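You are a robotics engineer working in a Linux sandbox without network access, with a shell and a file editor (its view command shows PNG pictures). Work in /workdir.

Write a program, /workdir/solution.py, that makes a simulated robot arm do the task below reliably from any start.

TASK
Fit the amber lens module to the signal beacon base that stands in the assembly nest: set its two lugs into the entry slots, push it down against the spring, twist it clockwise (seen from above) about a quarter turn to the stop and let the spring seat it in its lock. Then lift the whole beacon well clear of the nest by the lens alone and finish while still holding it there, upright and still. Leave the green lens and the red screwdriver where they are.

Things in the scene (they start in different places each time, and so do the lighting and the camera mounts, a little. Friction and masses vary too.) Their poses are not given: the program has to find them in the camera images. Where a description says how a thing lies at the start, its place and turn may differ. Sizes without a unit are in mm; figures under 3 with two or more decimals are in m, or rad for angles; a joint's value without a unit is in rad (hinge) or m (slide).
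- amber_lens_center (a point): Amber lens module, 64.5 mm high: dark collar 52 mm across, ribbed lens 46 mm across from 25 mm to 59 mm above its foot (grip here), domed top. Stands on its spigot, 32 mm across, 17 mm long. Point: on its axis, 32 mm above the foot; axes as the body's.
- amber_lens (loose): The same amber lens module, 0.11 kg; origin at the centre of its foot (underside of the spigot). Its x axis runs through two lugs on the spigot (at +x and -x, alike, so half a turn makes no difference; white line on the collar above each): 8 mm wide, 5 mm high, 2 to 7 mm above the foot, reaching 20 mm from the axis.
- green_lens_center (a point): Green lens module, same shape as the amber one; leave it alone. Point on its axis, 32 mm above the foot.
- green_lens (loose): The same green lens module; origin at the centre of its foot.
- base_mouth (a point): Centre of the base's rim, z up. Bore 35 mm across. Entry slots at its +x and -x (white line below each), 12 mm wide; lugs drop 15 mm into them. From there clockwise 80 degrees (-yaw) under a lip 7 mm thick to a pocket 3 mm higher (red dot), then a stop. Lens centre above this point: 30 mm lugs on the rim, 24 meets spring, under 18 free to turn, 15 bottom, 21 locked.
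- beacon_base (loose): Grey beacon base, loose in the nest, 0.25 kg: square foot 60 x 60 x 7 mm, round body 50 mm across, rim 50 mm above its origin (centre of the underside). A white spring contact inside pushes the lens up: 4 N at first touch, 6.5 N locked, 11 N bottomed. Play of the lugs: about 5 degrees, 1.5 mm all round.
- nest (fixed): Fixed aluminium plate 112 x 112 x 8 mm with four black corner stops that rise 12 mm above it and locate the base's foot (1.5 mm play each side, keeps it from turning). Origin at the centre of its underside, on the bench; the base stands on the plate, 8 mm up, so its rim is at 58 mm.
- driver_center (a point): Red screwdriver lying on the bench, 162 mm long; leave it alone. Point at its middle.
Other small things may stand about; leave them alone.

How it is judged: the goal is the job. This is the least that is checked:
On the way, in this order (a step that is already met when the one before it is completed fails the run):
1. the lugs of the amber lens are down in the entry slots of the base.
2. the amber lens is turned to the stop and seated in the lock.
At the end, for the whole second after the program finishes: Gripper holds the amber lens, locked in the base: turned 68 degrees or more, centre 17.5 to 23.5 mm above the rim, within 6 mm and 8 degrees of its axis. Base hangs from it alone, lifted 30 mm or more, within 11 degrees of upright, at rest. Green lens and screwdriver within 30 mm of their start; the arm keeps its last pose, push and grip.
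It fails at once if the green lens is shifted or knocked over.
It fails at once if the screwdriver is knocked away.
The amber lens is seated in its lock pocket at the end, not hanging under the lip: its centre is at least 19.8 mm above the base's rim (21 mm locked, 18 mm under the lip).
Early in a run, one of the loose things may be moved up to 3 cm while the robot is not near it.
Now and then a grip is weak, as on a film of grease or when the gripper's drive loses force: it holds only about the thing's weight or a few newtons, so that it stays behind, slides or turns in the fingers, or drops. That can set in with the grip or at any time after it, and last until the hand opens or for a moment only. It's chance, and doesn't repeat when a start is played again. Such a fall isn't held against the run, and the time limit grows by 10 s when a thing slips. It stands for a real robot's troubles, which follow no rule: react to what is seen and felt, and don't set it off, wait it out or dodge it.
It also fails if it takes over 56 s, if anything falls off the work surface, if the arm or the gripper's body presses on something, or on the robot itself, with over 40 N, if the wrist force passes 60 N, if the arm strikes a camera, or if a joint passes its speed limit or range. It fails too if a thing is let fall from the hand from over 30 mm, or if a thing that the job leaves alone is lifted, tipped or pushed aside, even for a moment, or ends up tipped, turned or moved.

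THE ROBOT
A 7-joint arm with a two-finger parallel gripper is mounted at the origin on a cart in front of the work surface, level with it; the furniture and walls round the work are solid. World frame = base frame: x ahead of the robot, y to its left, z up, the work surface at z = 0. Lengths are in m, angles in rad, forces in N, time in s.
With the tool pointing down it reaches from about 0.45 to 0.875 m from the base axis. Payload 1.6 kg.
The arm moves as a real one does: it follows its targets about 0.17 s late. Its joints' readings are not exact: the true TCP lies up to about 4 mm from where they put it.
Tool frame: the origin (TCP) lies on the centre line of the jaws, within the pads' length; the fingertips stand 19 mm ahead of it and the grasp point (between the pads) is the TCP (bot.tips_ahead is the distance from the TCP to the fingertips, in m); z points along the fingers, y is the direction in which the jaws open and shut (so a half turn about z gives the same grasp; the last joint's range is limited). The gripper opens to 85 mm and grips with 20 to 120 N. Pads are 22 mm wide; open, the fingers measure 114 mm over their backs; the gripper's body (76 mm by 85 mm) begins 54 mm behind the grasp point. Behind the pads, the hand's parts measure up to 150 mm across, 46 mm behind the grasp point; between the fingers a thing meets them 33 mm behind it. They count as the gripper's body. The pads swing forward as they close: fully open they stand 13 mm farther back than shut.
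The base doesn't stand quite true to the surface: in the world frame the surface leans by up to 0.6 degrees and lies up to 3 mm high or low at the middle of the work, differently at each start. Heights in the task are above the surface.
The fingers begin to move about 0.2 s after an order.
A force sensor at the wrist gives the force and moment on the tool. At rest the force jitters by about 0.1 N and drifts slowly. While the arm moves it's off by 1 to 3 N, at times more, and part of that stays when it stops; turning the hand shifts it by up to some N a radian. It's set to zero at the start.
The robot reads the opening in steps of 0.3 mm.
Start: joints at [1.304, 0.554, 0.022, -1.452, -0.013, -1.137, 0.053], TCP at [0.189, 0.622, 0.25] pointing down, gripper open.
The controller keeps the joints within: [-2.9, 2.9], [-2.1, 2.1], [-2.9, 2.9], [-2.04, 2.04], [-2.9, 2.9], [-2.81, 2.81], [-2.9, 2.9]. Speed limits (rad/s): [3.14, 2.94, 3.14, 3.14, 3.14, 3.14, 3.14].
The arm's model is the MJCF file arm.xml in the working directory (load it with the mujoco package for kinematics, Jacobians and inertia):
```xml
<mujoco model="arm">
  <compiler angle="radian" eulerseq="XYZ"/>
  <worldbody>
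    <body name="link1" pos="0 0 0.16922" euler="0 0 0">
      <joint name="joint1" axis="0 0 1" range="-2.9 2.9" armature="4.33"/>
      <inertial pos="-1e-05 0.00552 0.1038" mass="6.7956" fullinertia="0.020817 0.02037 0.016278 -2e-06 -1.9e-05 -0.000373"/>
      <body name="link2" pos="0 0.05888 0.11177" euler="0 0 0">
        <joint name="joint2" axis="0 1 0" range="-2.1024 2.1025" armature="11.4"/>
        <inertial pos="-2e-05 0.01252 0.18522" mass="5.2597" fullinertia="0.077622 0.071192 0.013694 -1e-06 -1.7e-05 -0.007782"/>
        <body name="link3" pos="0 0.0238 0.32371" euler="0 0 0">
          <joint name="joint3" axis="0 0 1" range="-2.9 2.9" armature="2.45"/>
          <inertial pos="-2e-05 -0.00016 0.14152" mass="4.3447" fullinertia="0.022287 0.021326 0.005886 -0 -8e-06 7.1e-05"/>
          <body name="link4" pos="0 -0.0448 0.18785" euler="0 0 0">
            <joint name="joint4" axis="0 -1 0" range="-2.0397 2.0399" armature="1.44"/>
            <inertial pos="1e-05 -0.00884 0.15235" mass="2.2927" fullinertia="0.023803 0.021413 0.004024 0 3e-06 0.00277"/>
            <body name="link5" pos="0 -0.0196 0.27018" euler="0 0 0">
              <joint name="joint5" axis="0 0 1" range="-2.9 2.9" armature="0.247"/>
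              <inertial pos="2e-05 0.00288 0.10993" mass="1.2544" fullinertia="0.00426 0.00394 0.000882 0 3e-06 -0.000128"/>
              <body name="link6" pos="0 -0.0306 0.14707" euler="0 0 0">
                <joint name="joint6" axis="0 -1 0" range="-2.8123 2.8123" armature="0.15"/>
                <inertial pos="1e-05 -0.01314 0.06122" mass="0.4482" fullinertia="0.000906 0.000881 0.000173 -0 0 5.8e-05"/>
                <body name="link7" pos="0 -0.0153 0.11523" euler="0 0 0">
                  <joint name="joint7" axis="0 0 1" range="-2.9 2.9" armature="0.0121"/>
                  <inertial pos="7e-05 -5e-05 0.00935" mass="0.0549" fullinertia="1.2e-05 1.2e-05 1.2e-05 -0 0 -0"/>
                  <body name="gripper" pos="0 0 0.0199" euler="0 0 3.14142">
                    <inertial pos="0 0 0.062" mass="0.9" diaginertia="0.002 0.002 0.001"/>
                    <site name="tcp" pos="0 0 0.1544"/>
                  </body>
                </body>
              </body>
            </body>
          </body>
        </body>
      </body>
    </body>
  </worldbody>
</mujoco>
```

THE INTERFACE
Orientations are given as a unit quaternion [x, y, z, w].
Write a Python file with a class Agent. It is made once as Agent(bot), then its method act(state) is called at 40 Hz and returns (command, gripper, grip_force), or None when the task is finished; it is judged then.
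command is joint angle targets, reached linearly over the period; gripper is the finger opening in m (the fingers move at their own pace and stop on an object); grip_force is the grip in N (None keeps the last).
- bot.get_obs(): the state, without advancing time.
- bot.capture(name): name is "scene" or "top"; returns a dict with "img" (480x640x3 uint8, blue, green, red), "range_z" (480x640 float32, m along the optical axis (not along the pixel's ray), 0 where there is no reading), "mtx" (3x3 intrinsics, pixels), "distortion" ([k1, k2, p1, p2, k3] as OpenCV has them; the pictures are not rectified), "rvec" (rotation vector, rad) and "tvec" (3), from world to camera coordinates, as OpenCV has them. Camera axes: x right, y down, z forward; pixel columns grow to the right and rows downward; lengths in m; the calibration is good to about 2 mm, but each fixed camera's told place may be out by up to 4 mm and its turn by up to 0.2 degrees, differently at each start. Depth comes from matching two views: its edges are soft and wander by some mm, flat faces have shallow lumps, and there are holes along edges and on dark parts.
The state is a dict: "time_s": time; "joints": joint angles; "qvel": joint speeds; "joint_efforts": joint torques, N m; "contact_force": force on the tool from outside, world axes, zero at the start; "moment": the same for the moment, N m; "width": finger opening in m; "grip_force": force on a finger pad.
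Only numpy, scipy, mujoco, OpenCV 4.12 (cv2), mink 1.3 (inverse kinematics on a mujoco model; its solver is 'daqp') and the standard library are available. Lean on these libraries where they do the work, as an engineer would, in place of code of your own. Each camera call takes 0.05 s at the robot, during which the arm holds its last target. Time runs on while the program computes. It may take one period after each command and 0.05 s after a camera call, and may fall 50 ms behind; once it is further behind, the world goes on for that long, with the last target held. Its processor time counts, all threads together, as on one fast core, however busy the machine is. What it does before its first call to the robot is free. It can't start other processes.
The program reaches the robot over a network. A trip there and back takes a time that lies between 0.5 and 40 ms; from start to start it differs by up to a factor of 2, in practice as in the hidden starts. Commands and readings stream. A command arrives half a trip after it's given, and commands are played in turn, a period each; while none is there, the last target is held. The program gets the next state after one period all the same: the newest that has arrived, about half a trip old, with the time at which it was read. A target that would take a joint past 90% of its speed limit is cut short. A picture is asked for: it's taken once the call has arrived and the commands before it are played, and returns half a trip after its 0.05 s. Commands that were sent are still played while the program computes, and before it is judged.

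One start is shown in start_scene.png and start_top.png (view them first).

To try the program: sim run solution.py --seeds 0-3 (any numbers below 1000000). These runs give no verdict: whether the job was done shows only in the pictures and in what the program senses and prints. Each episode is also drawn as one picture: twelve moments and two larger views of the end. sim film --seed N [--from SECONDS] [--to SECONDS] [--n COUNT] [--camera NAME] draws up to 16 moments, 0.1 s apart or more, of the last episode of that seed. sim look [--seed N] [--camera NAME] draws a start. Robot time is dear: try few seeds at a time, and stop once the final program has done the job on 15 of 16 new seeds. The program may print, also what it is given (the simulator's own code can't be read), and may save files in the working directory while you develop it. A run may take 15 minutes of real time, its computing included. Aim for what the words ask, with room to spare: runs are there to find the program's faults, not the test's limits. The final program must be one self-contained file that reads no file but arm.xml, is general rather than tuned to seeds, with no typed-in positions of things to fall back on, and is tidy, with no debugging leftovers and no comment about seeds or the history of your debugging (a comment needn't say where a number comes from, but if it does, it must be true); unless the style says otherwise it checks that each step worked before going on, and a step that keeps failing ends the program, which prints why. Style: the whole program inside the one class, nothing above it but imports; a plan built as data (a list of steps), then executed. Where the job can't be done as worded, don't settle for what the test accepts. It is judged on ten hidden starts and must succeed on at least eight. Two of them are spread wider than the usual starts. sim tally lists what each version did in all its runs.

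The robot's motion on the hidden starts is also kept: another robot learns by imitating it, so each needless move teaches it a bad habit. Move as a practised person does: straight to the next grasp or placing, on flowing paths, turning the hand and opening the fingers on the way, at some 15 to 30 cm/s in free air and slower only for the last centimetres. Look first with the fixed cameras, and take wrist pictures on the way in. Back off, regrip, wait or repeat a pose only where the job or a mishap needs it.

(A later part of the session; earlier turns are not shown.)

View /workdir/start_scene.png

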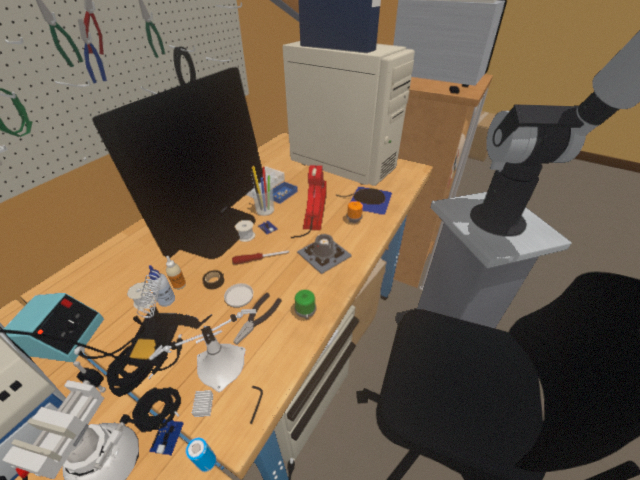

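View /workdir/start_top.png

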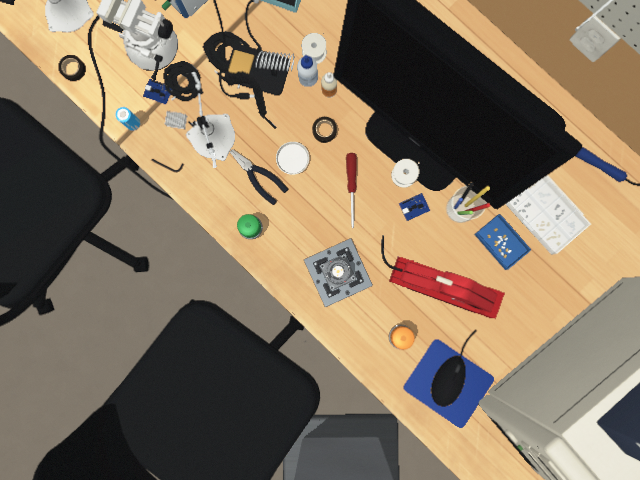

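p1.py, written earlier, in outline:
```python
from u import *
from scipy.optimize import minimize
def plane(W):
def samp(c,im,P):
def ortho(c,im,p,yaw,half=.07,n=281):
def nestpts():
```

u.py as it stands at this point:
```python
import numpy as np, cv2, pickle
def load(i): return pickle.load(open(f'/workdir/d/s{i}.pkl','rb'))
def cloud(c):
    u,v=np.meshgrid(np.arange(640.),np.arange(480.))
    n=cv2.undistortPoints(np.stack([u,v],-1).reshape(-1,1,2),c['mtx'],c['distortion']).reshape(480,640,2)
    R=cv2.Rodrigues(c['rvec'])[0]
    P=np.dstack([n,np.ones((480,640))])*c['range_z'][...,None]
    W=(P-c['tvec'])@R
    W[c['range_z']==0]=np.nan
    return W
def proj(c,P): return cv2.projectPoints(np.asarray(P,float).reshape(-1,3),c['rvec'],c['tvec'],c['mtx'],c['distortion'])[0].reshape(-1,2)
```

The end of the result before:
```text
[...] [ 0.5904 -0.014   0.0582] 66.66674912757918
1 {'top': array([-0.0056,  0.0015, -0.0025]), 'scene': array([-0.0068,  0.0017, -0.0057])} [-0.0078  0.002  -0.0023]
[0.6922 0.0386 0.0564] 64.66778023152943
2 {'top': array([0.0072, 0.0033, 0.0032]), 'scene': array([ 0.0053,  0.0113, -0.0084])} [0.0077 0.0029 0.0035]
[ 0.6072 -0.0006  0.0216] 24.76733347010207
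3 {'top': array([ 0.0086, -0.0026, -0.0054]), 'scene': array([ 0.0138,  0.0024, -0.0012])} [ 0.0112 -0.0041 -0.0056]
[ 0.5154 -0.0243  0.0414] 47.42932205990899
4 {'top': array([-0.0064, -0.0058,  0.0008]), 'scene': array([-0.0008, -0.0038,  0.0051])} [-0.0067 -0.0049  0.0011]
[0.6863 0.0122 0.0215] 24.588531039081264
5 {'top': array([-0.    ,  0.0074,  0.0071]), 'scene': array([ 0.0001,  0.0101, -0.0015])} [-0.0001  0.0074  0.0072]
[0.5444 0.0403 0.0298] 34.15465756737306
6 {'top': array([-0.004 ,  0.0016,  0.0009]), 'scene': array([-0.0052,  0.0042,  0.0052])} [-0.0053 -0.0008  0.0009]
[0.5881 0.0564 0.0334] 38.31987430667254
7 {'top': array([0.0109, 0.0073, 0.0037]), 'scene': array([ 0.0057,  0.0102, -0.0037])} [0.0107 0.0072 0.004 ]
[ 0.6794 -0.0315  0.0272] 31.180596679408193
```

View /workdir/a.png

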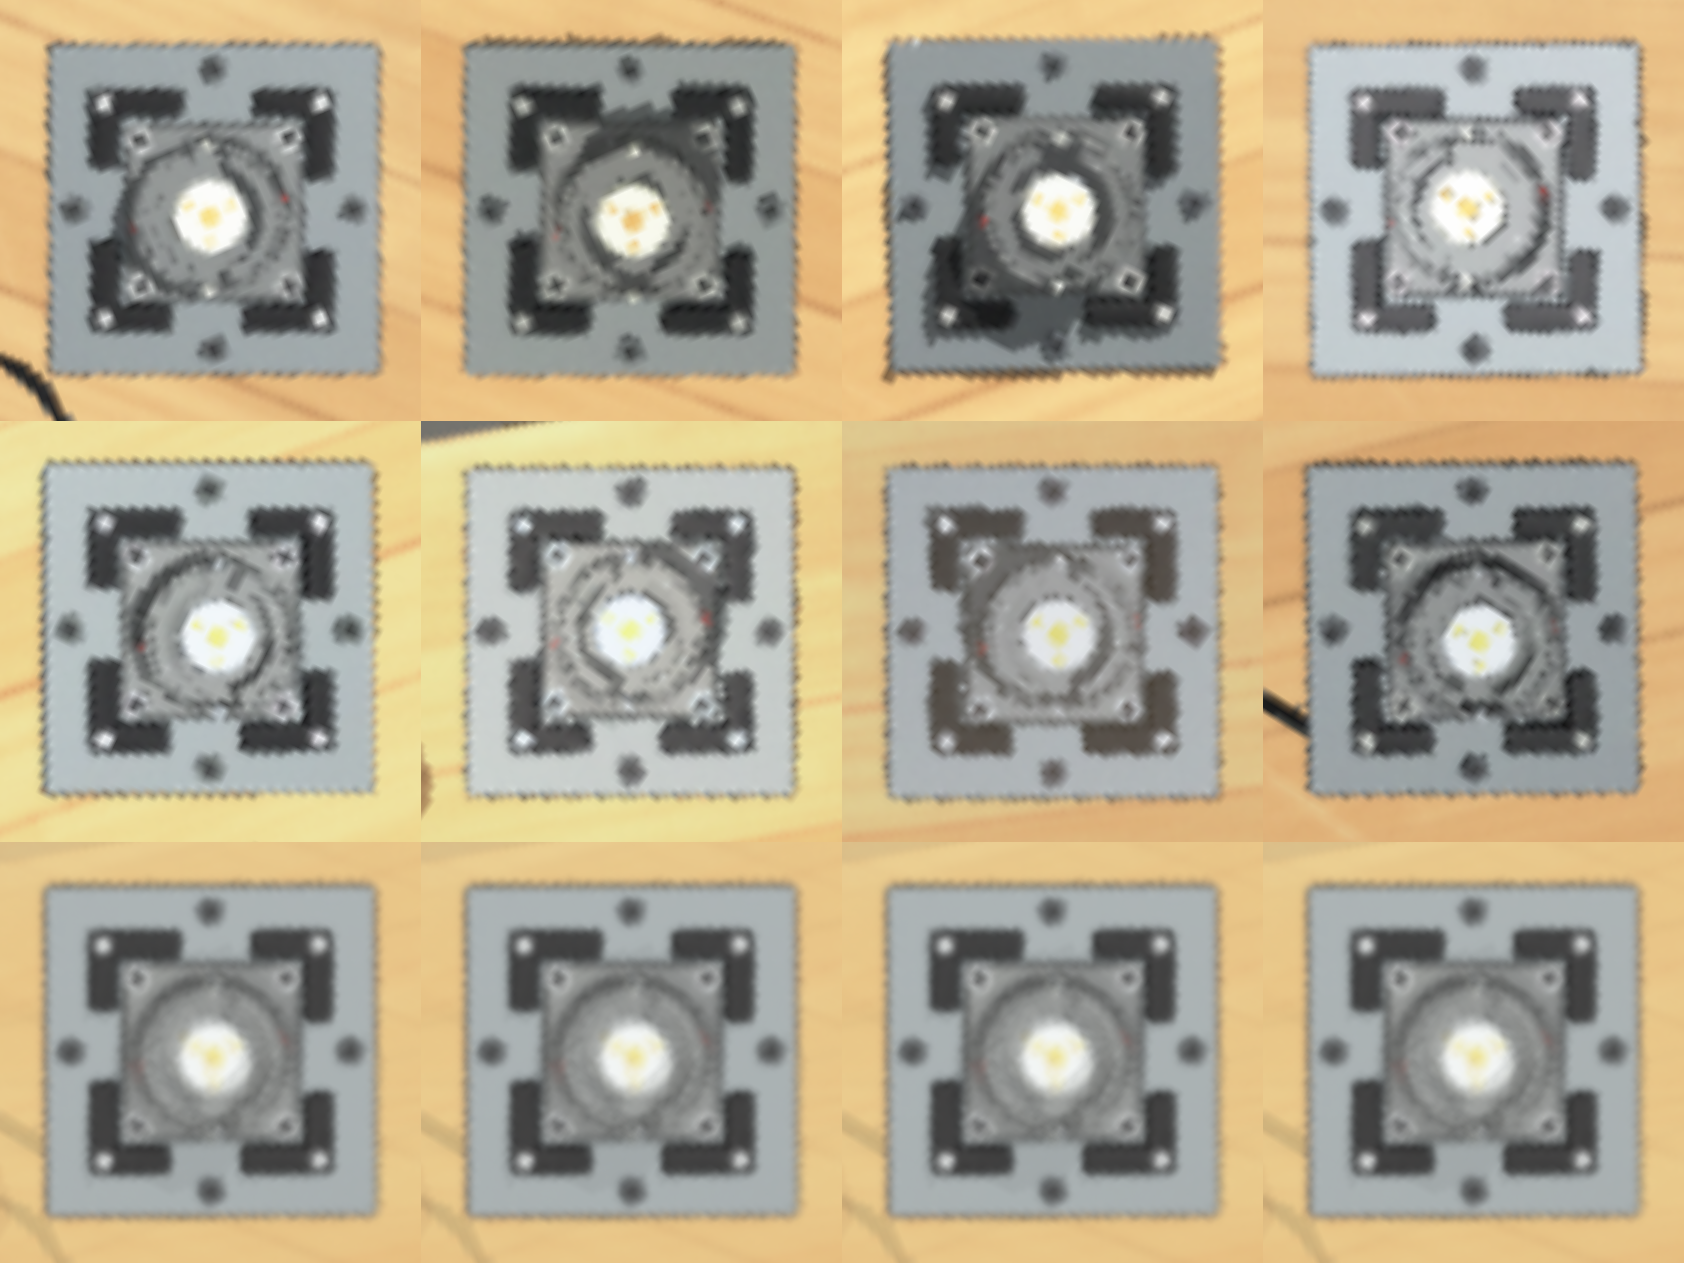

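```bash
cd /workdir; cat > p2.py <<'E'
from p1 import *
from scipy.ndimage import gaussian_filter1d as g1
def ring(r,z,n=48):
    a=np.arange(n)*2*np.pi/n;return np.c_[r*np.cos(a),r*np.sin(a),np.full(n,z)]
LENS=np.vstack([ring(.023,.025),ring(.023,.059)])
def rz(a): return cv2.Rodrigues(np.array([0,0,float(a)]))[0]
PLATE=np.array([[x,y,z] for x in(-.056,.056) for y in(-.056,.056) for z in(0,.008)])
def fit(c,feat,shape,p,yaw=None,it=3,dbg=None):
    p=np.array(p,float)
    for k in range(it):
        S=shape if yaw is None else shape@rz(yaw).T
        uv=proj(c,S+p).astype('f4');H=cv2.convexHull(uv)[:,0];H=np.vstack([H,H[:1]])
        s=np.r_[0,np.cumsum(np.linalg.norm(np.diff(H,axis=0),axis=1))];t=np.arange(0,s[-1],.7)
        e=np.c_[np.interp(t,s,H[:,0]),np.interp(t,s,H[:,1])]
        n=(np.roll(e,-1,0)-np.roll(e,1,0))@np.array([[0,-1],[1,0]]);n/=np.linalg.norm(n,axis=1)[:,None]
        w=4 if k==0 else 2.5
        o=np.arange(-w,w+.01,.25);q=(e[:,None]+n[:,None]*o[None,:,None]).astype('f4')
        pr=cv2.remap(feat,q[...,0],q[...,1],cv2.INTER_LINEAR)
        g=-g1(pr,2,axis=1,order=1,mode='nearest');pk=g.max(1)
        near=abs(o[None]-o[g.argmax(1)][:,None])<1.3
        gg=np.maximum(g-.4*pk[:,None],0)*near;off=(gg@o)/(gg.sum(1)+1e-9)
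        W=np.clip(pk/np.percentile(pk,70),0,1)**2
        cen=S.mean(0)+p;u0=proj(c,[cen,cen+[.001,0,0],cen+[0,.001,0]]);J=(u0[1:]-u0[0]).T/.001
        A=np.c_[n@J,np.ones(len(n))]
        if yaw is not None: A=np.c_[A,np.sum(n*((e-u0[0])@(J@[[0,-1],[1,0]]@np.linalg.inv(J)).T),1)]
        r=off*0
        for sg in(2,1,.5,.3,.3):
            ww=np.sqrt(W/(1+(r/sg)**2)**2);x=np.linalg.lstsq(A*ww[:,None],off*ww,rcond=None)[0];r=off-A@x
        p[:2]+=x[:2]
        if yaw is not None: yaw+=x[3]
    if dbg is not None: dbg.append((e+n*off[:,None],ww))
    return p,yaw,x[2],np.mean((abs(r)<.5)&(W>.2))
def amber(c,p):
    im=c['img'].astype('f4');b=samp(c,im,(ring(.05,0)+p)[None])[0];k=np.median(b[:,2]/(b[:,0]+1))
    return im[...,2]-k*im[...,0]
def show(c,feat,db):
    e,w=db;x,y=e.mean(0).astype(int);s=int(np.ptp(e,axis=0).max()/2+8);k=200/s
    im=cv2.resize(c['img'][y-s:y+s,x-s:x+s],(400,400),interpolation=cv2.INTER_CUBIC)
    for a,b in zip(e,w): cv2.circle(im,tuple(((a-[x-s,y-s]+.5)*k).astype(int)),2,(255*b,0,255*(1-b)),-1)
    return im
A0=[(.6214,.1627),(.4708,-.0354),(.6898,.1683),(.6457,.055),(.4824,.0195),(.6948,.0977),(.6908,.122),(.438,-.0325)]
Y0=[66.7,64.7,24.8,47.4,24.6,34.2,38.3,31.2]
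if __name__=='__main__':
  rows=[];st=[]
  for i in range(8):
    d=load(i);pl=plane(cloud(d['top'][0]));zz=lambda p:np.r_[p[:2],pl@[p[0]-.6,p[1]-.05,1]];db=[];r=[];R={};strip=[]
    for k in('top','scene'):
        c=d[k][0];p=zz(A0[i]);f=amber(c,p);a=fit(c,f,LENS,p,dbg=db,it=4);r.append(show(c,f,db[-1]))
        im=c['img'].astype('f4');f=im[...,0]-im[...,2];n=fit(c,f,PLATE,zz(B[i]),np.radians(Y0[i]),dbg=db,it=4);r.append(show(c,f,db[-1]))
        R[k]=a[0],n[0]
        print(i,k,a[0],'%.2f %.2f'%a[2:],n[0],'%.1f'%np.degrees(n[1]),'%.2f %.2f'%n[2:])
        if k=='top':
            w=fit(c,im.min(2),ring(.0125,.05),n[0]);print('   disc-nest',(w[0]-n[0])*1e3,w[2:])
            P=np.array([ring(rr,.025,180) for rr in np.linspace(.020,.032,25)])
        else: P=np.array([ring(.026,z,180) for z in np.linspace(.032,.008,25)])
        strip.append(cv2.resize(samp(c,c['img'],P+a[0]),(800,150)))
    print('   scene-top lens',(R['scene'][0]-R['top'][0])*1e3,'nest',(R['scene'][1]-R['top'][1])*1e3)
    rows.append(np.hstack(r));st.append(np.hstack(strip))
  cv2.imwrite('a.png',np.vstack(rows[3:7]));cv2.imwrite('b.png',np.vstack(st))
E
python3 p2.py
```

View /workdir/a.png

View /workdir/b.png

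```text
0 top [0.6234 0.1644 0.0063] -0.18 1.00 [ 0.5907 -0.0133  0.006 ] 66.8 -0.14 0.99
   disc-nest [0.9308 0.3087 0.    ] (np.float64(-0.33803773238163054), np.float64(1.0))
0 scene [0.6164 0.1654 0.0063] -0.38 0.99 [ 0.5837 -0.0112  0.006 ] 66.7 -0.49 0.79
   scene-top lens [-6.9686  0.9693  0.    ] nest [-6.9696  2.0525  0.    ]
1 top [ 0.4709 -0.0357 -0.0019] -0.19 1.00 [ 0.6926  0.0381 -0.0031] 64.7 -0.06 0.98
   disc-nest [ 0.6925 -0.4127  0.    ] (np.float64(-0.38083101132866026), np.float64(0.9454545454545454))
1 scene [ 0.4768 -0.04   -0.0019] -0.32 1.00 [ 0.6977  0.035  -0.0031] 64.8 -0.52 0.86
   scene-top lens [ 5.9417 -4.2864  0.    ] nest [ 5.0826 -3.1535  0.    ]
2 top [0.6935 0.1696 0.0043] -0.19 1.00 [0.6074 0.0007 0.0031] 25.3 -0.03 0.97
   disc-nest [0.4342 0.2784 0.    ] (np.float64(-0.2968602475437311), np.float64(1.0))
2 scene [0.6901 0.1783 0.0043] -0.55 0.99 [0.606  0.0124 0.0031] 25.6 -0.86 0.84
   scene-top lens [-3.3974  8.6518  0.    ] nest [-1.3664 11.7484  0.    ]
3 top [ 0.6487  0.056  -0.005 ] -0.17 0.92 [ 0.5153 -0.0241 -0.006 ] 48.0 0.00 0.99
   disc-nest [-2.7775 -0.4902  0.    ] (np.float64(0.14904531992737702), np.float64(0.7222222222222222))
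3 scene [ 0.6489  0.055  -0.005 ] -0.33 0.91 [ 0.5156 -0.0239 -0.006 ] 47.8 -0.43 0.82
   scene-top lens [ 0.21   -0.9895  0.    ] nest [0.2326 0.1927 0.    ]
4 top [0.4815 0.0187 0.0018] -0.21 1.00 [0.686  0.0127 0.0005] 24.8 -0.14 0.99
   disc-nest [ 1.4868 -0.1384  0.    ] (np.float64(-0.22522344122163296), np.float64(0.7818181818181819))
4 scene [0.4834 0.0102 0.0018] -0.33 0.86 [0.69   0.0059 0.0005] 25.1 -0.46 0.87
   scene-top lens [ 1.8687 -8.5151  0.    ] nest [ 3.9241 -6.7792  0.    ]
5 top [0.6978 0.0978 0.0075] -0.27 1.00 [0.5441 0.0401 0.007 ] 34.2 -0.31 0.97
   disc-nest [-1.1717 -0.3852  0.    ] (np.float64(-0.2566388956578734), np.float64(0.7222222222222222))
5 scene [0.7036 0.1036 0.0075] -0.48 0.89 [0.5512 0.0454 0.007 ] 34.6 -0.92 0.83
   scene-top lens [5.7837 5.7235 0.    ] nest [7.1018 5.3526 0.    ]
6 top [0.6929 0.125  0.0006] -0.17 0.99 [0.5886 0.0564 0.0009] 38.5 -0.00 0.99
   disc-nest [ 1.9015 -0.574   0.    ] (np.float64(-0.33460815272555017), np.float64(0.9074074074074074))
6 scene [0.6937 0.1233 0.0006] -0.27 0.86 [0.5895 0.055  0.0009] 38.6 -0.55 0.86
   scene-top lens [ 0.7755 -1.7039  0.    ] nest [ 0.8947 -1.4647  0.    ]
7 top [ 0.4383 -0.0343  0.0013] -0.26 1.00 [ 0.6798 -0.0316  0.004 ] 31.6 -0.12 0.97
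   disc-nest [ 0.7642 -0.2728  0.    ] (np.float64(-0.3152436649907869), np.float64(1.0))
7 scene [ 0.4356 -0.0302  0.0013] -0.43 0.76 [ 0.6763 -0.0261  0.004 ] 31.4 -0.85 0.76
   scene-top lens [-2.6975  4.1123  0.    ] nest [-3.4995  5.4916  0.    ]
```

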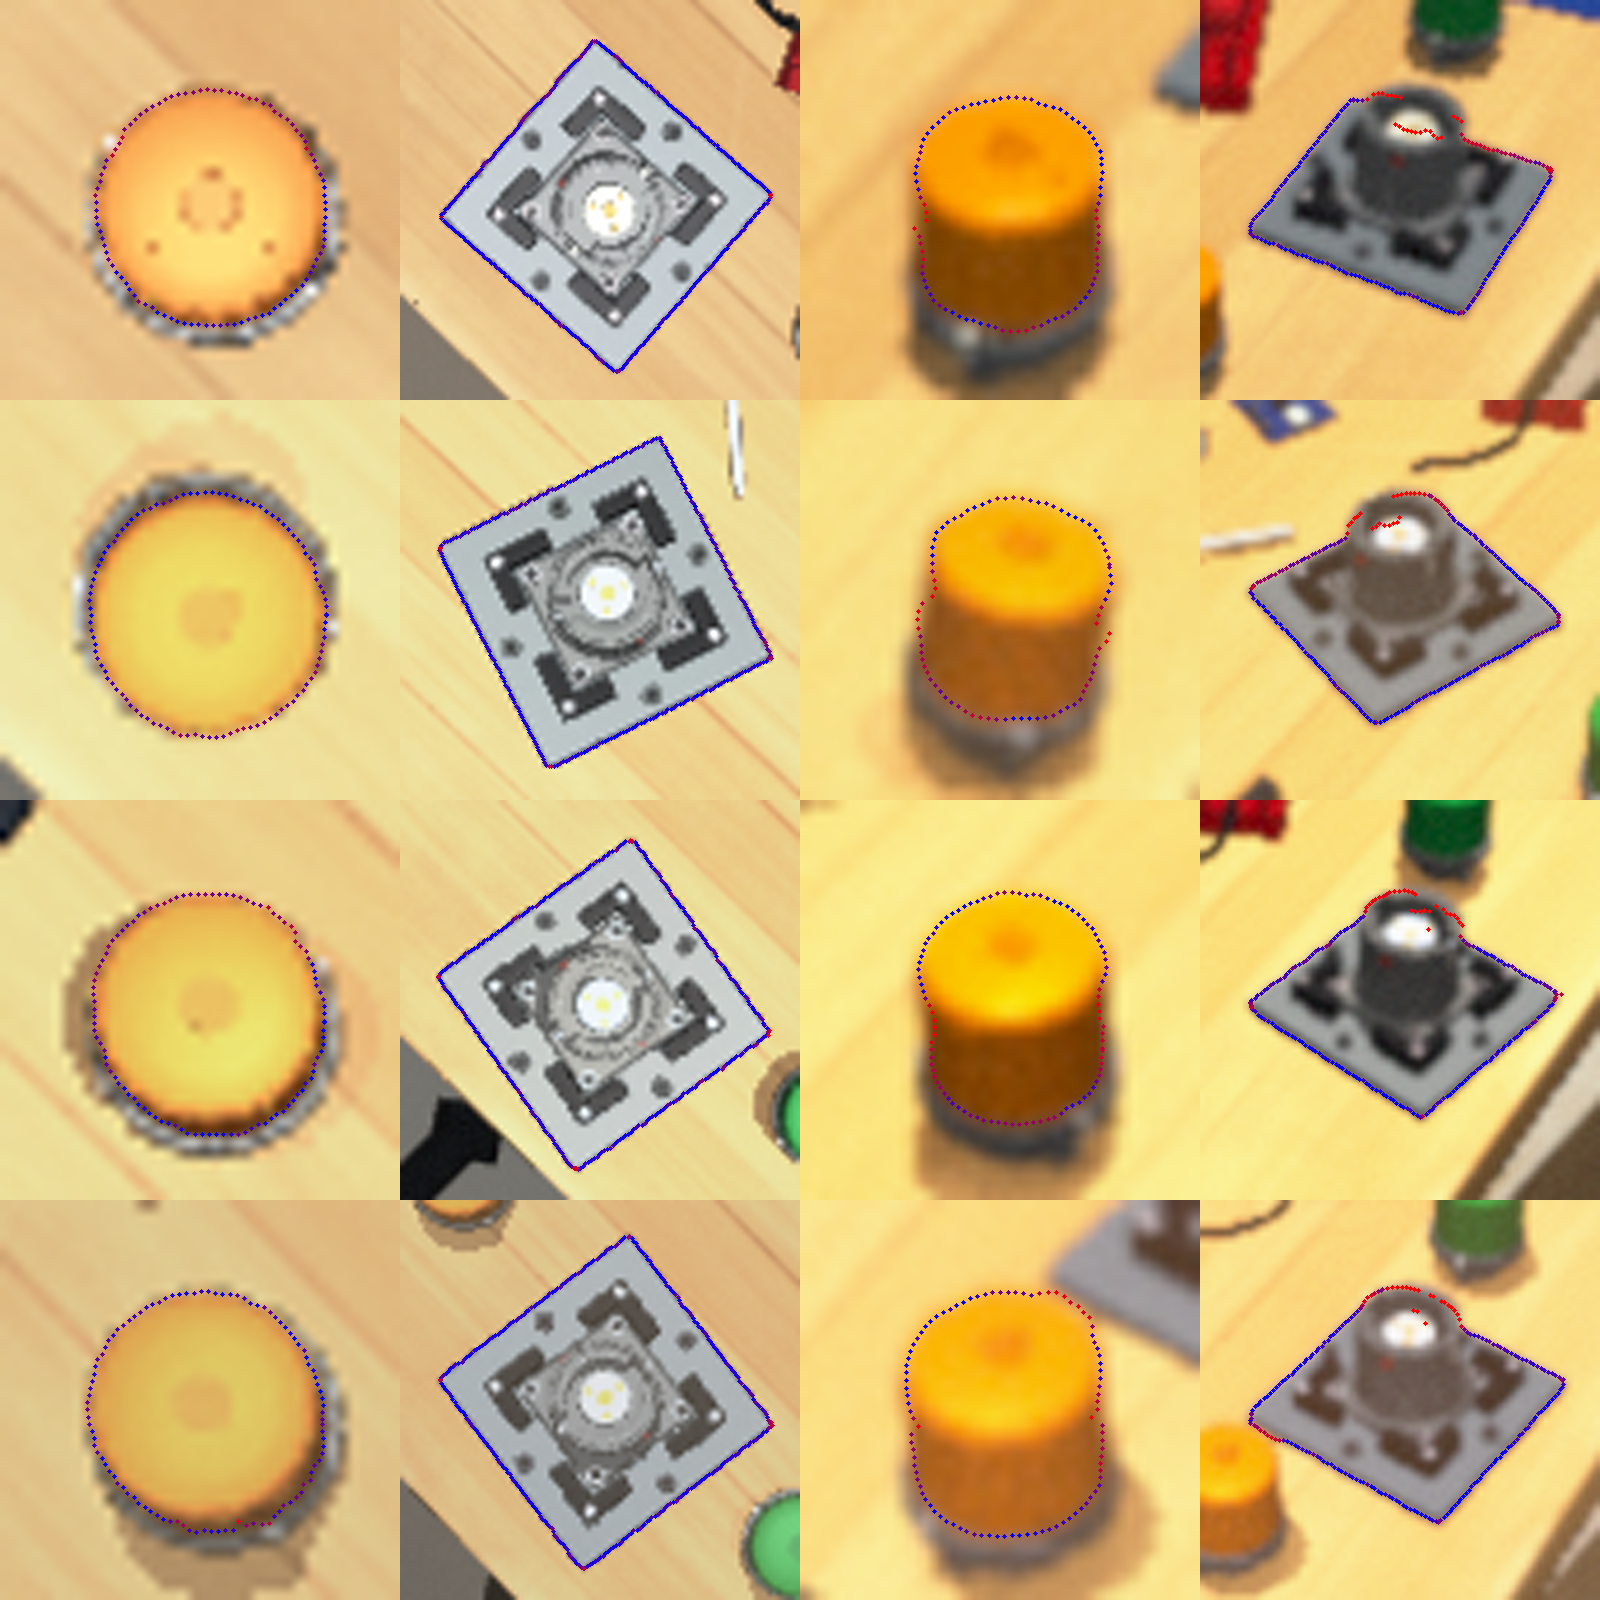

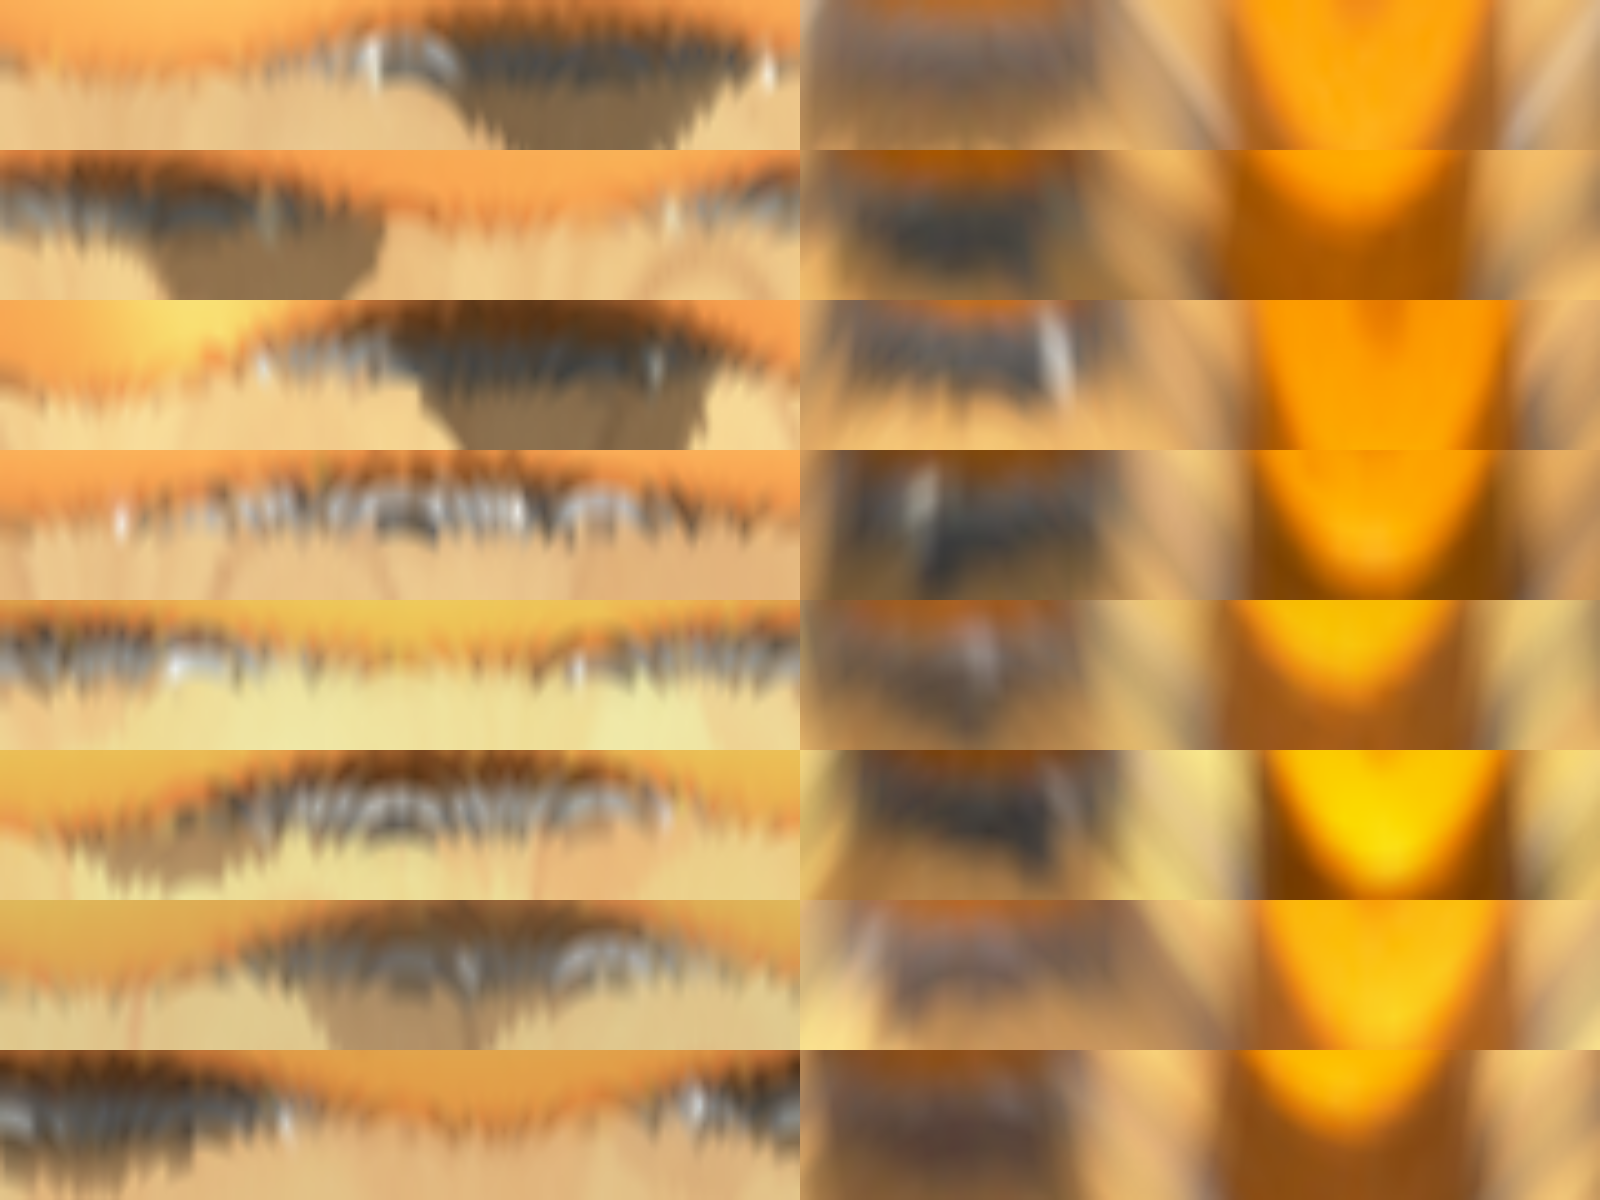

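```bash
cd /workdir; cat > p3.py <<'E'
from p2 import *
def marks(c,p,top):
    b=c['img'][...,0].astype('f4');eye=-cv2.Rodrigues(c['rvec'])[0].T@c['tvec']
    if top: P=np.array([ring(r,.024,360) for r in(.0255,.0265,.0275)])
    else: P=np.array([ring(.0265,z,360) for z in(.019,.021,.023)])
    s=samp(c,b,P+p).mean(0)
    s=g1(s,2,mode='wrap');k=9 if top else 14
    s=(s-np.maximum(np.roll(s,k),np.roll(s,-k))*.5-.25*(np.roll(s,k)+np.roll(s,-k)))/(g1(s,12,mode='wrap')+20)
    if not top:
        v=eye-p;f=np.cos(np.radians(np.arange(360))-np.arctan2(v[1],v[0]));s=s*np.clip((f+.05)/.4,0,1)
    return s[:180]+s[180:]
im=np.full((8*150,900,3),255,'u1')
for i in range(8):
    d=load(i);pl=plane(cloud(d['top'][0]));zz=lambda p:np.r_[p[:2],pl@[p[0]-.6,p[1]-.05,1]];S=[]
    for k in('top','scene'):
        c=d[k][0];p=zz(A0[i]);a=fit(c,amber(c,p),LENS,p,it=4);S.append(marks(c,a[0],k=='top'))
    T=S[0]+1.5*S[1]
    print(i,[(s.argmax(),round(s.max(),2)) for s in S+[T]],np.roll(T,-T.argmax())[15:-15].max())
    for s,col in zip(S+[T],((255,0,0),(0,160,0),(0,0,0))):
        cv2.polylines(im,[np.c_[np.arange(180)*5,i*150+110-s*120].astype('i4')],False,col)
cv2.imwrite('a.png',im)
E
python3 p3.py
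```

```text
0 [(np.int64(165), np.float32(0.55)), (np.int64(165), np.float64(0.04)), (np.int64(165), np.float64(0.6))] 0.05585532169789076
1 [(np.int64(121), np.float32(0.34)), (np.int64(51), np.float64(0.02)), (np.int64(120), np.float64(0.27))] 0.1491224926430732
2 [(np.int64(116), np.float32(0.46)), (np.int64(116), np.float64(0.54)), (np.int64(116), np.float64(1.27))] 0.06649288930930197
3 [(np.int64(53), np.float32(0.48)), (np.int64(52), np.float64(0.32)), (np.int64(53), np.float64(0.95))] 0.16248396323120792
4 [(np.int64(79), np.float32(0.34)), (np.int64(81), np.float64(0.24)), (np.int64(79), np.float64(0.67))] 0.0714182603583462
5 [(np.int64(117), np.float32(0.25)), (np.int64(119), np.float64(0.16)), (np.int64(118), np.float64(0.48))] 0.14089463092386723
6 [(np.int64(108), np.float32(0.22)), (np.int64(26), np.float64(0.1)), (np.int64(30), np.float64(0.3))] 0.19642193615436554
7 [(np.int64(129), np.float32(0.38)), (np.int64(93), np.float64(0.07)), (np.int64(129), np.float64(0.34))] 0.17176494374871254
```

```bash
cd /workdir; cat > solution.py <<'E'
import cv2
import mink
import mujoco
import numpy as np
from scipy.ndimage import gaussian_filter1d


class Agent:
    DT = 0.025
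    GRIP_Z = 0.046
    RIM_Z = 0.058
    OPEN = 0.080
    GRIP_N = 60.0

    def __init__(self, bot):
        cv2.setNumThreads(1)
        self.bot = bot
        self.model = mujoco.MjModel.from_xml_path("arm.xml")
        self.data = mujoco.MjData(self.model)
        self.ik = mink.Configuration(self.model)
        self.tool_task = mink.FrameTask("tcp", "site", 1.0, 0.5)
        self.elbow_task = mink.PostureTask(self.model, [0, 0, 0.05, 0, 0, 0, 0])
        self.limits = [mink.ConfigurationLimit(self.model, min_distance_from_limits=0.02)]
        self.lens_shape = np.vstack([self.ring(0.023, 0.025), self.ring(0.023, 0.059)])
        self.plate_shape = np.array([[x, y, z] for x in (-0.056, 0.056) for y in (-0.056, 0.056) for z in (0, 0.008)])
        self.rays = {}
        self.moves = []
        self.opening = 0.085
        self.state = bot.get_obs()
        self.q = self.state["joints"].copy()
        self.yaw_zero = 0.0
        self.target = self.pose_of(self.q, 0.0)
        self.runner = self.execute()

    def act(self, state):
        self.state = state
        self.pose = self.pose_of(state["joints"], self.target[3])
        if next(self.runner, True):
            return None
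        self.advance()
        return self.q.copy(), self.opening, self.GRIP_N

    # motion
    def pose_of(self, q, near):
        self.data.qpos[:] = q
        mujoco.mj_kinematics(self.model, self.data)
        R = self.data.site_xmat[0].reshape(3, 3)
        return np.r_[self.data.site_xpos[0], near + self.wrap(np.arctan2(R[1, 1], R[0, 1]) - near, 2 * np.pi)]

    def move(self, delta, duration, delay=0.0):
        self.moves.append([np.array(delta, float), duration, -delay])

    @staticmethod
    def progress(t, T):
        ramp = min(0.7, T / 2)
        def area(s):
            s = max(s, 0.0)
            u = min(s / ramp, 1.0)
            return ramp * (u ** 3 - u ** 4 / 2) + max(s - ramp, 0.0)
        t = min(t, T)
        return (area(t) - area(t - T + ramp)) / (T - ramp)

    def goal(self):
        return self.target + sum(d * (1 - self.progress(t, T)) for d, T, t in self.moves)

    def advance(self):
        for m in self.moves:
            d, T, t = m
            m[2] += self.DT
            self.target = self.target + d * (self.progress(m[2], T) - self.progress(t, T))
        self.moves = [m for m in self.moves if m[2] < m[1]]
        x, y, z, yaw = self.target
        c, s = np.cos(yaw), np.sin(yaw)
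        R = np.array([[-s, c, 0], [c, s, 0], [0, 0, -1.0]])
        self.tool_task.set_target(mink.SE3.from_rotation_and_translation(mink.SO3.from_matrix(R), self.target[:3]))
        posture = np.zeros(7)
        posture[2] = -np.interp(np.hypot(x, y), [0.41, 0.42, 0.44, 0.47, 0.50, 0.53, 0.56], [1.15, 0.97, 0.70, 0.42, 0.2, 0.06, 0])
        self.elbow_task.set_target(posture)
        self.ik.update(self.q)
        for _ in range(2):
            v = mink.solve_ik(self.ik, [self.tool_task, self.elbow_task], self.DT, "daqp", 1e-6, limits=self.limits)
            self.ik.integrate_inplace(v, self.DT)
        step = self.ik.q - self.q
        self.q = self.q + step / max(1.0, np.abs(step).max() / (2.2 * self.DT))

    def wait(self, t):
        for _ in range(round(t / self.DT)):
            yield

    def finish(self):
        while self.moves:
            yield

    # vision
    @staticmethod
    def wrap(a, period=np.pi):
        return (a + period / 2) % period - period / 2

    @staticmethod
    def ring(r, z, n=48):
        a = np.arange(n) * 2 * np.pi / n
        return np.c_[r * np.cos(a), r * np.sin(a), np.full(n, z)]

    @staticmethod
    def spin(a):
        return np.array([[np.cos(a), -np.sin(a), 0], [np.sin(a), np.cos(a), 0], [0, 0, 1]])

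    def look(self, name):
        v = dict(self.bot.capture(name), name=name)
        v["R"] = cv2.Rodrigues(v["rvec"])[0]
        v["eye"] = -v["R"].T @ v["tvec"]
        v["bgr"] = v["img"].astype(np.float32)
        return v

    def cloud(self, v):
        if v["name"] not in self.rays:
            uv = np.mgrid[0:480:2, 0:640:2][::-1].reshape(2, -1).T.astype(np.float32)
            n = cv2.undistortPoints(uv[:, None], v["mtx"], v["distortion"])[:, 0]
            self.rays[v["name"]] = np.c_[n, np.ones(len(n))] @ v["R"]
        depth = v["range_z"][::2, ::2].ravel()
        P = v["eye"] + self.rays[v["name"]] * depth[:, None]
        r = np.hypot(P[:, 0], P[:, 1])
        keep = (depth > 0) & (r > 0.3) & (r < 0.95) & (P[:, 2] > -0.03)
        return P[keep], v["bgr"][::2, ::2].reshape(-1, 3)[keep]

    @staticmethod
    def project(v, P):
        P = np.asarray(P, float)
        return cv2.projectPoints(P.reshape(-1, 3), v["rvec"], v["tvec"], v["mtx"], v["distortion"])[0].reshape(*P.shape[:-1], 2)

    def sample(self, v, image, P):
        return cv2.remap(image, self.project(v, P).astype(np.float32), None, cv2.INTER_LINEAR)

    def fit_bench(self, v):
        P = self.cloud(v)[0]
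        P = P[(abs(P[:, 2]) < 0.02) & (np.hypot(P[:, 0], P[:, 1]) < 0.85) & (P[:, 0] > 0.35)]
        A = np.c_[P[:, :2], np.ones(len(P))]
        c = np.array([0, 0, np.median(P[:, 2])])
        for band in (0.008, 0.006, 0.005, 0.005, 0.005):
            near = abs(P[:, 2] - A @ c) < band
            c = np.linalg.lstsq(A[near], P[near, 2], rcond=None)[0]
        return c

    def on_bench(self, p):
        return np.r_[p[:2], self.bench @ [p[0], p[1], 1]]

    def fit_outline(self, v, feature, shape, p, yaw=None):
        p = np.array(p, float)
        for reach in (4, 4, 2.5, 2.5):
            S = p + (shape if yaw is None else shape @ self.spin(yaw).T)
            hull = cv2.convexHull(self.project(v, S).astype(np.float32))[:, 0]
            hull = np.vstack([hull, hull[:1]])
            arc = np.r_[0, np.cumsum(np.linalg.norm(np.diff(hull, axis=0), axis=1))]
            t = np.arange(0, arc[-1], 0.7)
            edge = np.c_[np.interp(t, arc, hull[:, 0]), np.interp(t, arc, hull[:, 1])]
            normal = (np.roll(edge, -1, 0) - np.roll(edge, 1, 0)) @ [[0, -1], [1, 0]]
            normal /= np.linalg.norm(normal, axis=1)[:, None]
            steps = np.arange(-reach, reach + 0.01, 0.25)
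            profile = cv2.remap(feature, (edge[:, None] + normal[:, None] * steps[:, None]).astype(np.float32), None, cv2.INTER_LINEAR)
            fall = -gaussian_filter1d(profile, 2, axis=1, order=1, mode="nearest")
            peak = fall.max(1)
            mass = np.maximum(fall - 0.4 * peak[:, None], 0) * (abs(steps - steps[fall.argmax(1), None]) < 1.3)
            offset = mass @ steps / (mass.sum(1) + 1e-9)
            strength = np.clip(peak / max(np.percentile(peak, 70), 2.0), 0, 1) ** 2
            u = self.project(v, S.mean(0) + np.array([[0, 0, 0], [1e-3, 0, 0], [0, 1e-3, 0]]))
            J = (u[1:] - u[0]).T / 1e-3
            A = np.c_[normal @ J, np.ones(len(edge))]
            if yaw is not None:
                A = np.c_[A, np.sum(normal * ((edge - u[0]) @ (J @ [[0, -1], [1, 0]] @ np.linalg.inv(J)).T), 1)]
            miss = np.zeros(len(edge))
            for scale in (2, 1, 0.5, 0.3, 0.3):
                w = np.sqrt(strength) / (1 + (miss / scale) ** 2)
                x = np.linalg.lstsq(A * w[:, None], offset * w, rcond=None)[0]
                miss = offset - A @ x
            p[:2] += x[:2]
            if yaw is not None:
                yaw += x[3]
        return p, yaw, np.mean((abs(miss) < 0.5) & (strength > 0.2))

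    def fit_lens(self, v, p):
        bench = self.sample(v, v["bgr"], self.ring(0.05, 0)[None] + p)[0]
        k = np.median(bench[:, 2] / (bench[:, 0] + 1))
        p, _, q = self.fit_outline(v, v["bgr"][..., 2] - k * v["bgr"][..., 0], self.lens_shape, p)
        return p, q

    @staticmethod
    def clusters(P, radius):
        while len(P) >= 6:
            near = np.linalg.norm(P[:, None, :2] - P[None, ::1 + len(P) // 300, :2], axis=2) < radius
            centre = P[near[:, near.sum(0).argmax()]].mean(0)
            yield centre
            P = P[np.linalg.norm(P[:, :2] - centre[:2], axis=1) > 1.6 * radius]

    def find_lens(self, v):
        P, C = self.cloud(v)
        h = P[:, 2] - P[:, :2] @ self.bench[:2] - self.bench[2]
        b, g, r = C.T
        amber = (h > 0.035) & (h < 0.085) & (b < 0.62 * r) & (g > 0.42 * r) & (g < 1.02 * r) & (r > 60)
        for c, _ in zip(self.clusters(P[amber], 0.025), range(3)):
            p, q = self.fit_lens(v, self.on_bench(c))
            if q > 0.6:
                return p

    def mark_score(self, v, p):
        top = v["name"] == "top"
        rings = [(r, 0.024) for r in (0.0255, 0.0265, 0.0275)] if top else [(0.0265, z) for z in (0.019, 0.021, 0.023)]
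        s = self.sample(v, v["bgr"], np.array([self.ring(r, z, 360) for r, z in rings]) + p)[..., 0].mean(0)
        s = gaussian_filter1d(s, 2, mode="wrap")
        k = 9 if top else 14
        a, b = np.roll(s, k), np.roll(s, -k)
        s = (s - np.maximum(a, b) / 2 - (a + b) / 4) / (gaussian_filter1d(s, 12, mode="wrap") + 20)
        if not top:
            d = v["eye"] - p
            s = 1.5 * s * np.clip((np.cos(np.radians(np.arange(360)) - np.arctan2(d[1], d[0])) + 0.05) / 0.4, 0, 1)
        return s[:180] + s[180:]

    def find_nest(self, v):
        P, C = self.cloud(v)
        h = P[:, 2] - P[:, :2] @ self.bench[:2] - self.bench[2]
        grey = (h > 0.035) & (h < 0.07) & (np.ptp(C, axis=1) < 0.3 * C.max(1)) & (C.max(1) > 50)
        side = np.array([[0.049, y, 0.008] for y in (-0.049, -0.035, -0.02, 0.02, 0.035)])
        stop = np.array([[0.036, y, 0.02] for y in (-0.028, -0.02, 0.02, 0.028)])
        yaws = np.radians(np.arange(0, 360, 3))
        turns = np.array([self.spin(a).T for a in yaws])
        plate = v["bgr"][..., 0] - v["bgr"][..., 2]
        best = (0, None, None, 0)
        for c, _ in zip(self.clusters(P[grey], 0.025), range(8)):
            c = self.on_bench(c)
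            inner = self.sample(v, plate, side @ turns + c).mean(1).reshape(4, -1).mean(0)
            outer = self.sample(v, plate, side * [1.3, 1, 1] @ turns + c).mean(1).reshape(4, -1).mean(0)
            score = inner - outer
            if score.max() > best[0]:
                best = (score.max(), c, yaws[score.argmax()])
        if best[1] is None:
            return None
        p, yaw, q = self.fit_outline(v, plate, self.plate_shape, best[1], best[2])
        return p, yaw, q

    def red_score(self, v, p, yaw):
        red = v["bgr"][..., 2] - v["bgr"][..., 1]
        out = []
        for k in range(4):
            P = np.array([[[r * np.cos(a), r * np.sin(a), z] for a in yaw + k * np.pi / 2 - np.radians(np.arange(68, 93, 3))] for r in (0.024, 0.026) for z in np.arange(0.044, 0.057, 0.002)])
            s = self.sample(v, red, P + p)
            d = v["eye"] - p
            facing = v["name"] == "top" or np.cos(yaw + k * np.pi / 2 - np.radians(80) - np.arctan2(d[1], d[0])) > 0.3
            out.append((s.max() - np.median(s)) * facing)
        return np.array([max(out[0], out[2]), max(out[1], out[3])])

    def execute(self):
        top, scene = self.look("top"), self.look("scene")
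        self.bench = self.fit_bench(top)
        bs = self.fit_bench(scene)
        nest, yaw, q = self.find_nest(top)
        ns, _, qs = self.fit_outline(scene, scene["bgr"][..., 0] - scene["bgr"][..., 2], self.plate_shape, nest, yaw)
        ns, _, qs = self.fit_outline(scene, scene["bgr"][..., 0] - scene["bgr"][..., 2], self.plate_shape, ns, yaw)
        red = self.red_score(top, nest, yaw), self.red_score(scene, ns, yaw)
        slot = yaw + np.argmax(red[0] + red[1]) * np.pi / 2
        lens = self.find_lens(top)
        ls, ql = self.fit_lens(scene, lens + ns - nest)
        lug = np.radians((self.mark_score(top, lens) + self.mark_score(scene, ls)).argmax())
        print("nest", nest, ns, q, qs, np.degrees(slot), red, "lens", lens, ls, ql, np.degrees(lug))
        dz = (0.4 * self.bench @ [*nest[:2], 1] + 0.4 * bs @ [*nest[:2], 1]) - nest[2]
        self.info = dict(nest=nest, ns=ns, lens=lens, ls=ls, slot=slot, lug=lug, dz=dz, bench=self.bench, bs=bs)
        turn = self.wrap(slot - lug)
        d = scene["eye"] - nest
        psi = np.arctan2(d[1], d[0]) - np.pi / 2 - turn / 2
        grasp = np.r_[lens + [0, 0, dz + self.GRIP_Z], psi]
        delta = grasp - self.target
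        T = np.hypot(*delta[:2]) / 0.28 + 0.7
        self.move(delta * [1, 1, 0, 1], T)
        self.move([0, 0, delta[2] + 0.075, 0], T - 0.9, 0.6)
        self.move([0, 0, -0.075, 0], 1.2, T - 0.55)
        self.opening = self.OPEN
        self.tag = "reach"
        while np.hypot(*(self.target - grasp)[:2]) > 0.09:
            yield
        v = self.look("top")
        l2 = self.find_lens(v)
        print("relook", l2 - lens)
        self.move(np.r_[l2 - lens, 0], 0.6)
        yield from self.finish()
        self.opening = 0.0
        self.tag = "close"
        yield from self.wait(0.9)
        self.look("scene")
        self.tag = "carry"
        delta = np.r_[nest - l2, turn]
        T = np.hypot(*delta[:2]) / 0.25 + 0.7
        self.move([0, 0, 0.085, 0], 0.9)
        self.move(delta, T, 0.55)
        self.move([0, 0, 0.066 - 0.085, 0], 0.6, T + 0.15)
        yield from self.finish()
        yield from self.wait(0.5)
        v = self.look("scene")
        p = ns + [0, 0, 0.066]
        held, _, q = self.fit_outline(v, v["bgr"][..., 2] - 2 * v["bgr"][..., 0], self.lens_shape, p)
        print("held", held - p, q)
        self.move(np.r_[p - held, 0], 0.4)
        yield from self.finish()
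        yield from self.wait(0.4)
        self.look("scene")
        self.tag = "down"
        f0 = self.state["contact_force"].copy()
        z0 = self.pose[2]
        while (self.state["contact_force"] - f0)[2] < 16 and self.target[2] > z0 - 0.035:
            self.target[2] -= 0.008 * self.DT
            yield
        yield from self.wait(0.5)
        print("depth", z0 - self.pose[2], self.state["contact_force"] - f0)
        self.look("scene")
        if z0 - self.pose[2] < 0.018:
            return
        self.target[2] = self.pose[2] + 0.0012
        self.tag = "twist"
        yield from self.wait(0.4)
        m0 = self.state["moment"].copy()
        y0 = self.pose[3]
        while (self.state["moment"] - m0)[2] < 0.5 and self.target[3] > y0 - 1.8:
            self.target[3] -= 0.5 * self.DT
            f = (self.state["contact_force"] - f0)[:2]
            self.target[:2] += 0.0003 * self.DT * (f - np.clip(f, -2, 2))
            yield
        yield from self.wait(0.3)
        print("turned", np.degrees(y0 - self.pose[3]))
        self.target[3] = self.pose[3] + 0.02
        self.tag = "seat"
        yield from self.wait(0.3)
        self.move([0, 0, 0.012, 0], 1.5)
        yield from self.finish()
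        self.move([0, 0, 0.05, 0], 1.0)
        yield from self.finish()
        yield from self.wait(0.7)
        self.look("scene")
E
cat > wrap.txt <<'E'

import pickle as _pk, os as _os, time as _tm
_Base = Agent
class Agent(_Base):
    def __init__(s, bot):
        s._log=[]; s._pics=[]; s.tag=''
        np.set_printoptions(precision=4,suppress=True,linewidth=200)
        _Base.__init__(s, bot)
    def look(s, name):
        v=_Base.look(s,name)
        s._pics.append(dict({k:v[k] for k in ('img','range_z','mtx','distortion','rvec','tvec','name')},t=s.state['time_s'],tag=s.tag,pose=getattr(s,'pose',None)))
        return v
    def act(s, st):
        try: r=_Base.act(s,st)
        except Exception:
            import traceback; traceback.print_exc(); r=None
        s._log.append(dict(st,pose=s.pose.copy(),target=s.target.copy(),tag=s.tag,q=s.q.copy()))
        if r is None:
            fn='/workdir/d/run_%d_%d.pkl'%(_tm.time(),_os.getpid())
            _pk.dump(dict(log=s._log,pics=s._pics,info={k:v for k,v in vars(s).items() if k=='info' or isinstance(v,(np.ndarray,float))}),open(fn,'wb')); print('LOG',fn)
        return r
E
cat > go.sh <<'E'
#!/bin/bash
cat solution.py wrap.txt $2 > dbg.py
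sim run dbg.py --seeds $1 | tee out.txt
awk '/^seed/{s=$2; sub(":","",s)} /LOG/{system("mv " $2 " d/r" s ".pkl")}' out.txt
E
chmod +x go.sh
cat > off.py <<'E'
from u import *
import solution,time
np.set_printoptions(precision=4,suppress=True,linewidth=200)
for i in range(8):
    d=load(i)
    class B:
        def get_obs(s): return d['obs']
        def capture(s,n): return d[n][0]
    a=solution.Agent(B());t=time.time();a.act(d['obs']);print(time.time()-t)
    t=time.time();st=dict(d['obs']);e=0
    for k in range(190):
        st['joints']=a.q;a.act(st);e=max(e,abs(a.pose_of(a.q,a.target[3])-a.target).max())
    print(time.time()-t,e,a.q)
E
python3 off.py
```

```text
nest [ 0.5907 -0.0133  0.006 ] [ 0.5837 -0.0113  0.006 ] 0.9933774834437086 0.7927461139896373 156.79619110767257 (array([ 0.9863, 36.5234], dtype=float32), array([ 0.    , 31.5986], dtype=float32)) lens [0.6234 0.1644 0.0068] [0.6165 0.1658 0.0068] 0.9903846153846154 165.0
0.12010717391967773
relook [0. 0. 0.]
0.05524325370788574 2.9701996417941245e-09 [ 0.3007  0.7649  0.     -1.6088 -0.     -0.7679 -1.0727]
nest [ 0.6926  0.0381 -0.003 ] [ 0.6977  0.035  -0.003 ] 0.9833887043189369 0.8578431372549019 154.7077678466381 (array([ 1.5   , 33.4854], dtype=float32), array([ 0.    , 40.5449], dtype=float32)) lens [ 0.4709 -0.0357 -0.0018] [ 0.4769 -0.0398 -0.0018] 1.0 119.99999999999999
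0.10354042053222656
relook [0. 0. 0.]
0.0688316822052002 5.236088090887492e-08 [ 0.2719  0.7064 -0.4034 -1.9736  0.5005 -0.5597 -1.5875]
nest [0.6074 0.0007 0.0031] [0.606  0.0124 0.0031] 0.9696969696969697 0.8415841584158416 115.26514821059618 (array([ 1.    , 56.8867], dtype=float32), array([ 2.7969, 22.3047], dtype=float32)) lens [0.6935 0.1696 0.0046] [0.6902 0.1786 0.0046] 0.9905660377358491 116.00000000000001
0.10698485374450684
relook [0. 0. 0.]
0.06521916389465332 3.142293647506733e-09 [ 0.2786  0.8832  0.     -1.3916 -0.     -0.8667 -1.0552]
nest [ 0.5153 -0.0241 -0.0058] [ 0.5156 -0.0238 -0.0058] 0.9932885906040269 0.8162162162162162 137.9949944541613 (array([ 1.4023, 32.1777], dtype=float32), array([ 0.    , 23.6035], dtype=float32)) lens [ 0.6486  0.056  -0.0047] [ 0.6489  0.0553 -0.0047] 0.9130434782608695 53.0
0.09406232833862305
relook [0. 0. 0.]
0.07329726219177246 8.811762430838144e-10 [ 0.1286  0.797   0.     -1.5941  0.     -0.7505 -0.3404]
nest [0.686  0.0127 0.0003] [0.6899 0.0057 0.0003] 0.9833887043189369 0.8673469387755102 114.76885387171109 (array([ 1.3809, 32.7329], dtype=float32), array([ 2.5   , 22.3394], dtype=float32)) lens [0.4815 0.0187 0.0021] [0.4835 0.0105 0.0021] 0.8470588235294118 79.0
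0.10692191123962402
relook [0. 0. 0.]
0.0576481819152832 1.0314261889021736e-08 [ 0.3375  0.6737 -0.3329 -1.9673  0.392  -0.5629 -1.3697]
nest [0.5441 0.0401 0.007 ] [0.5512 0.0454 0.007 ] 0.9732441471571907 0.8316831683168316 124.2073957061649 (array([ 0.8433, 38.8809], dtype=float32), array([13.9814, 31.4053], dtype=float32)) lens [0.6978 0.0978 0.0076] [0.7036 0.1036 0.0076] 0.8979591836734694 118.00000000000001
0.11306881904602051
relook [0. 0. 0.]
0.053848981857299805 2.5147202098452226e-09 [ 0.1785  0.8658 -0.     -1.4221  0.     -0.8537 -0.9812]
nest [0.5886 0.0564 0.0009] [0.5895 0.055  0.0009] 0.9864864864864865 0.86 128.52396909291403 (array([ 2.3701, 25.7319], dtype=float32), array([13.8486, 27.0845], dtype=float32)) lens [0.6929 0.125  0.0006] [0.6937 0.1233 0.0006] 0.8645833333333334 29.999999999999996
0.10521197319030762
relook [0. 0. 0.]
0.0581204891204834 5.812429093587923e-09 [ 0.2177  0.8657  0.     -1.424   0.     -0.8519 -1.7422]
nest [ 0.6798 -0.0316  0.0041] [ 0.6763 -0.026   0.0041] 0.9735099337748344 0.7614213197969543 121.65210099025944 (array([ 2.7729, 28.    ], dtype=float32), array([ 4.9551, 18.5928], dtype=float32)) lens [ 0.4383 -0.0343  0.0013] [ 0.4355 -0.0302  0.0013] 0.7647058823529411 129.0
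0.10940909385681152
relook [0. 0. 0.]
0.05477547645568848 0.0013482398621268432 [ 0.4646  0.8204 -0.7055 -1.9872  0.872  -0.668  -2.3385]
```

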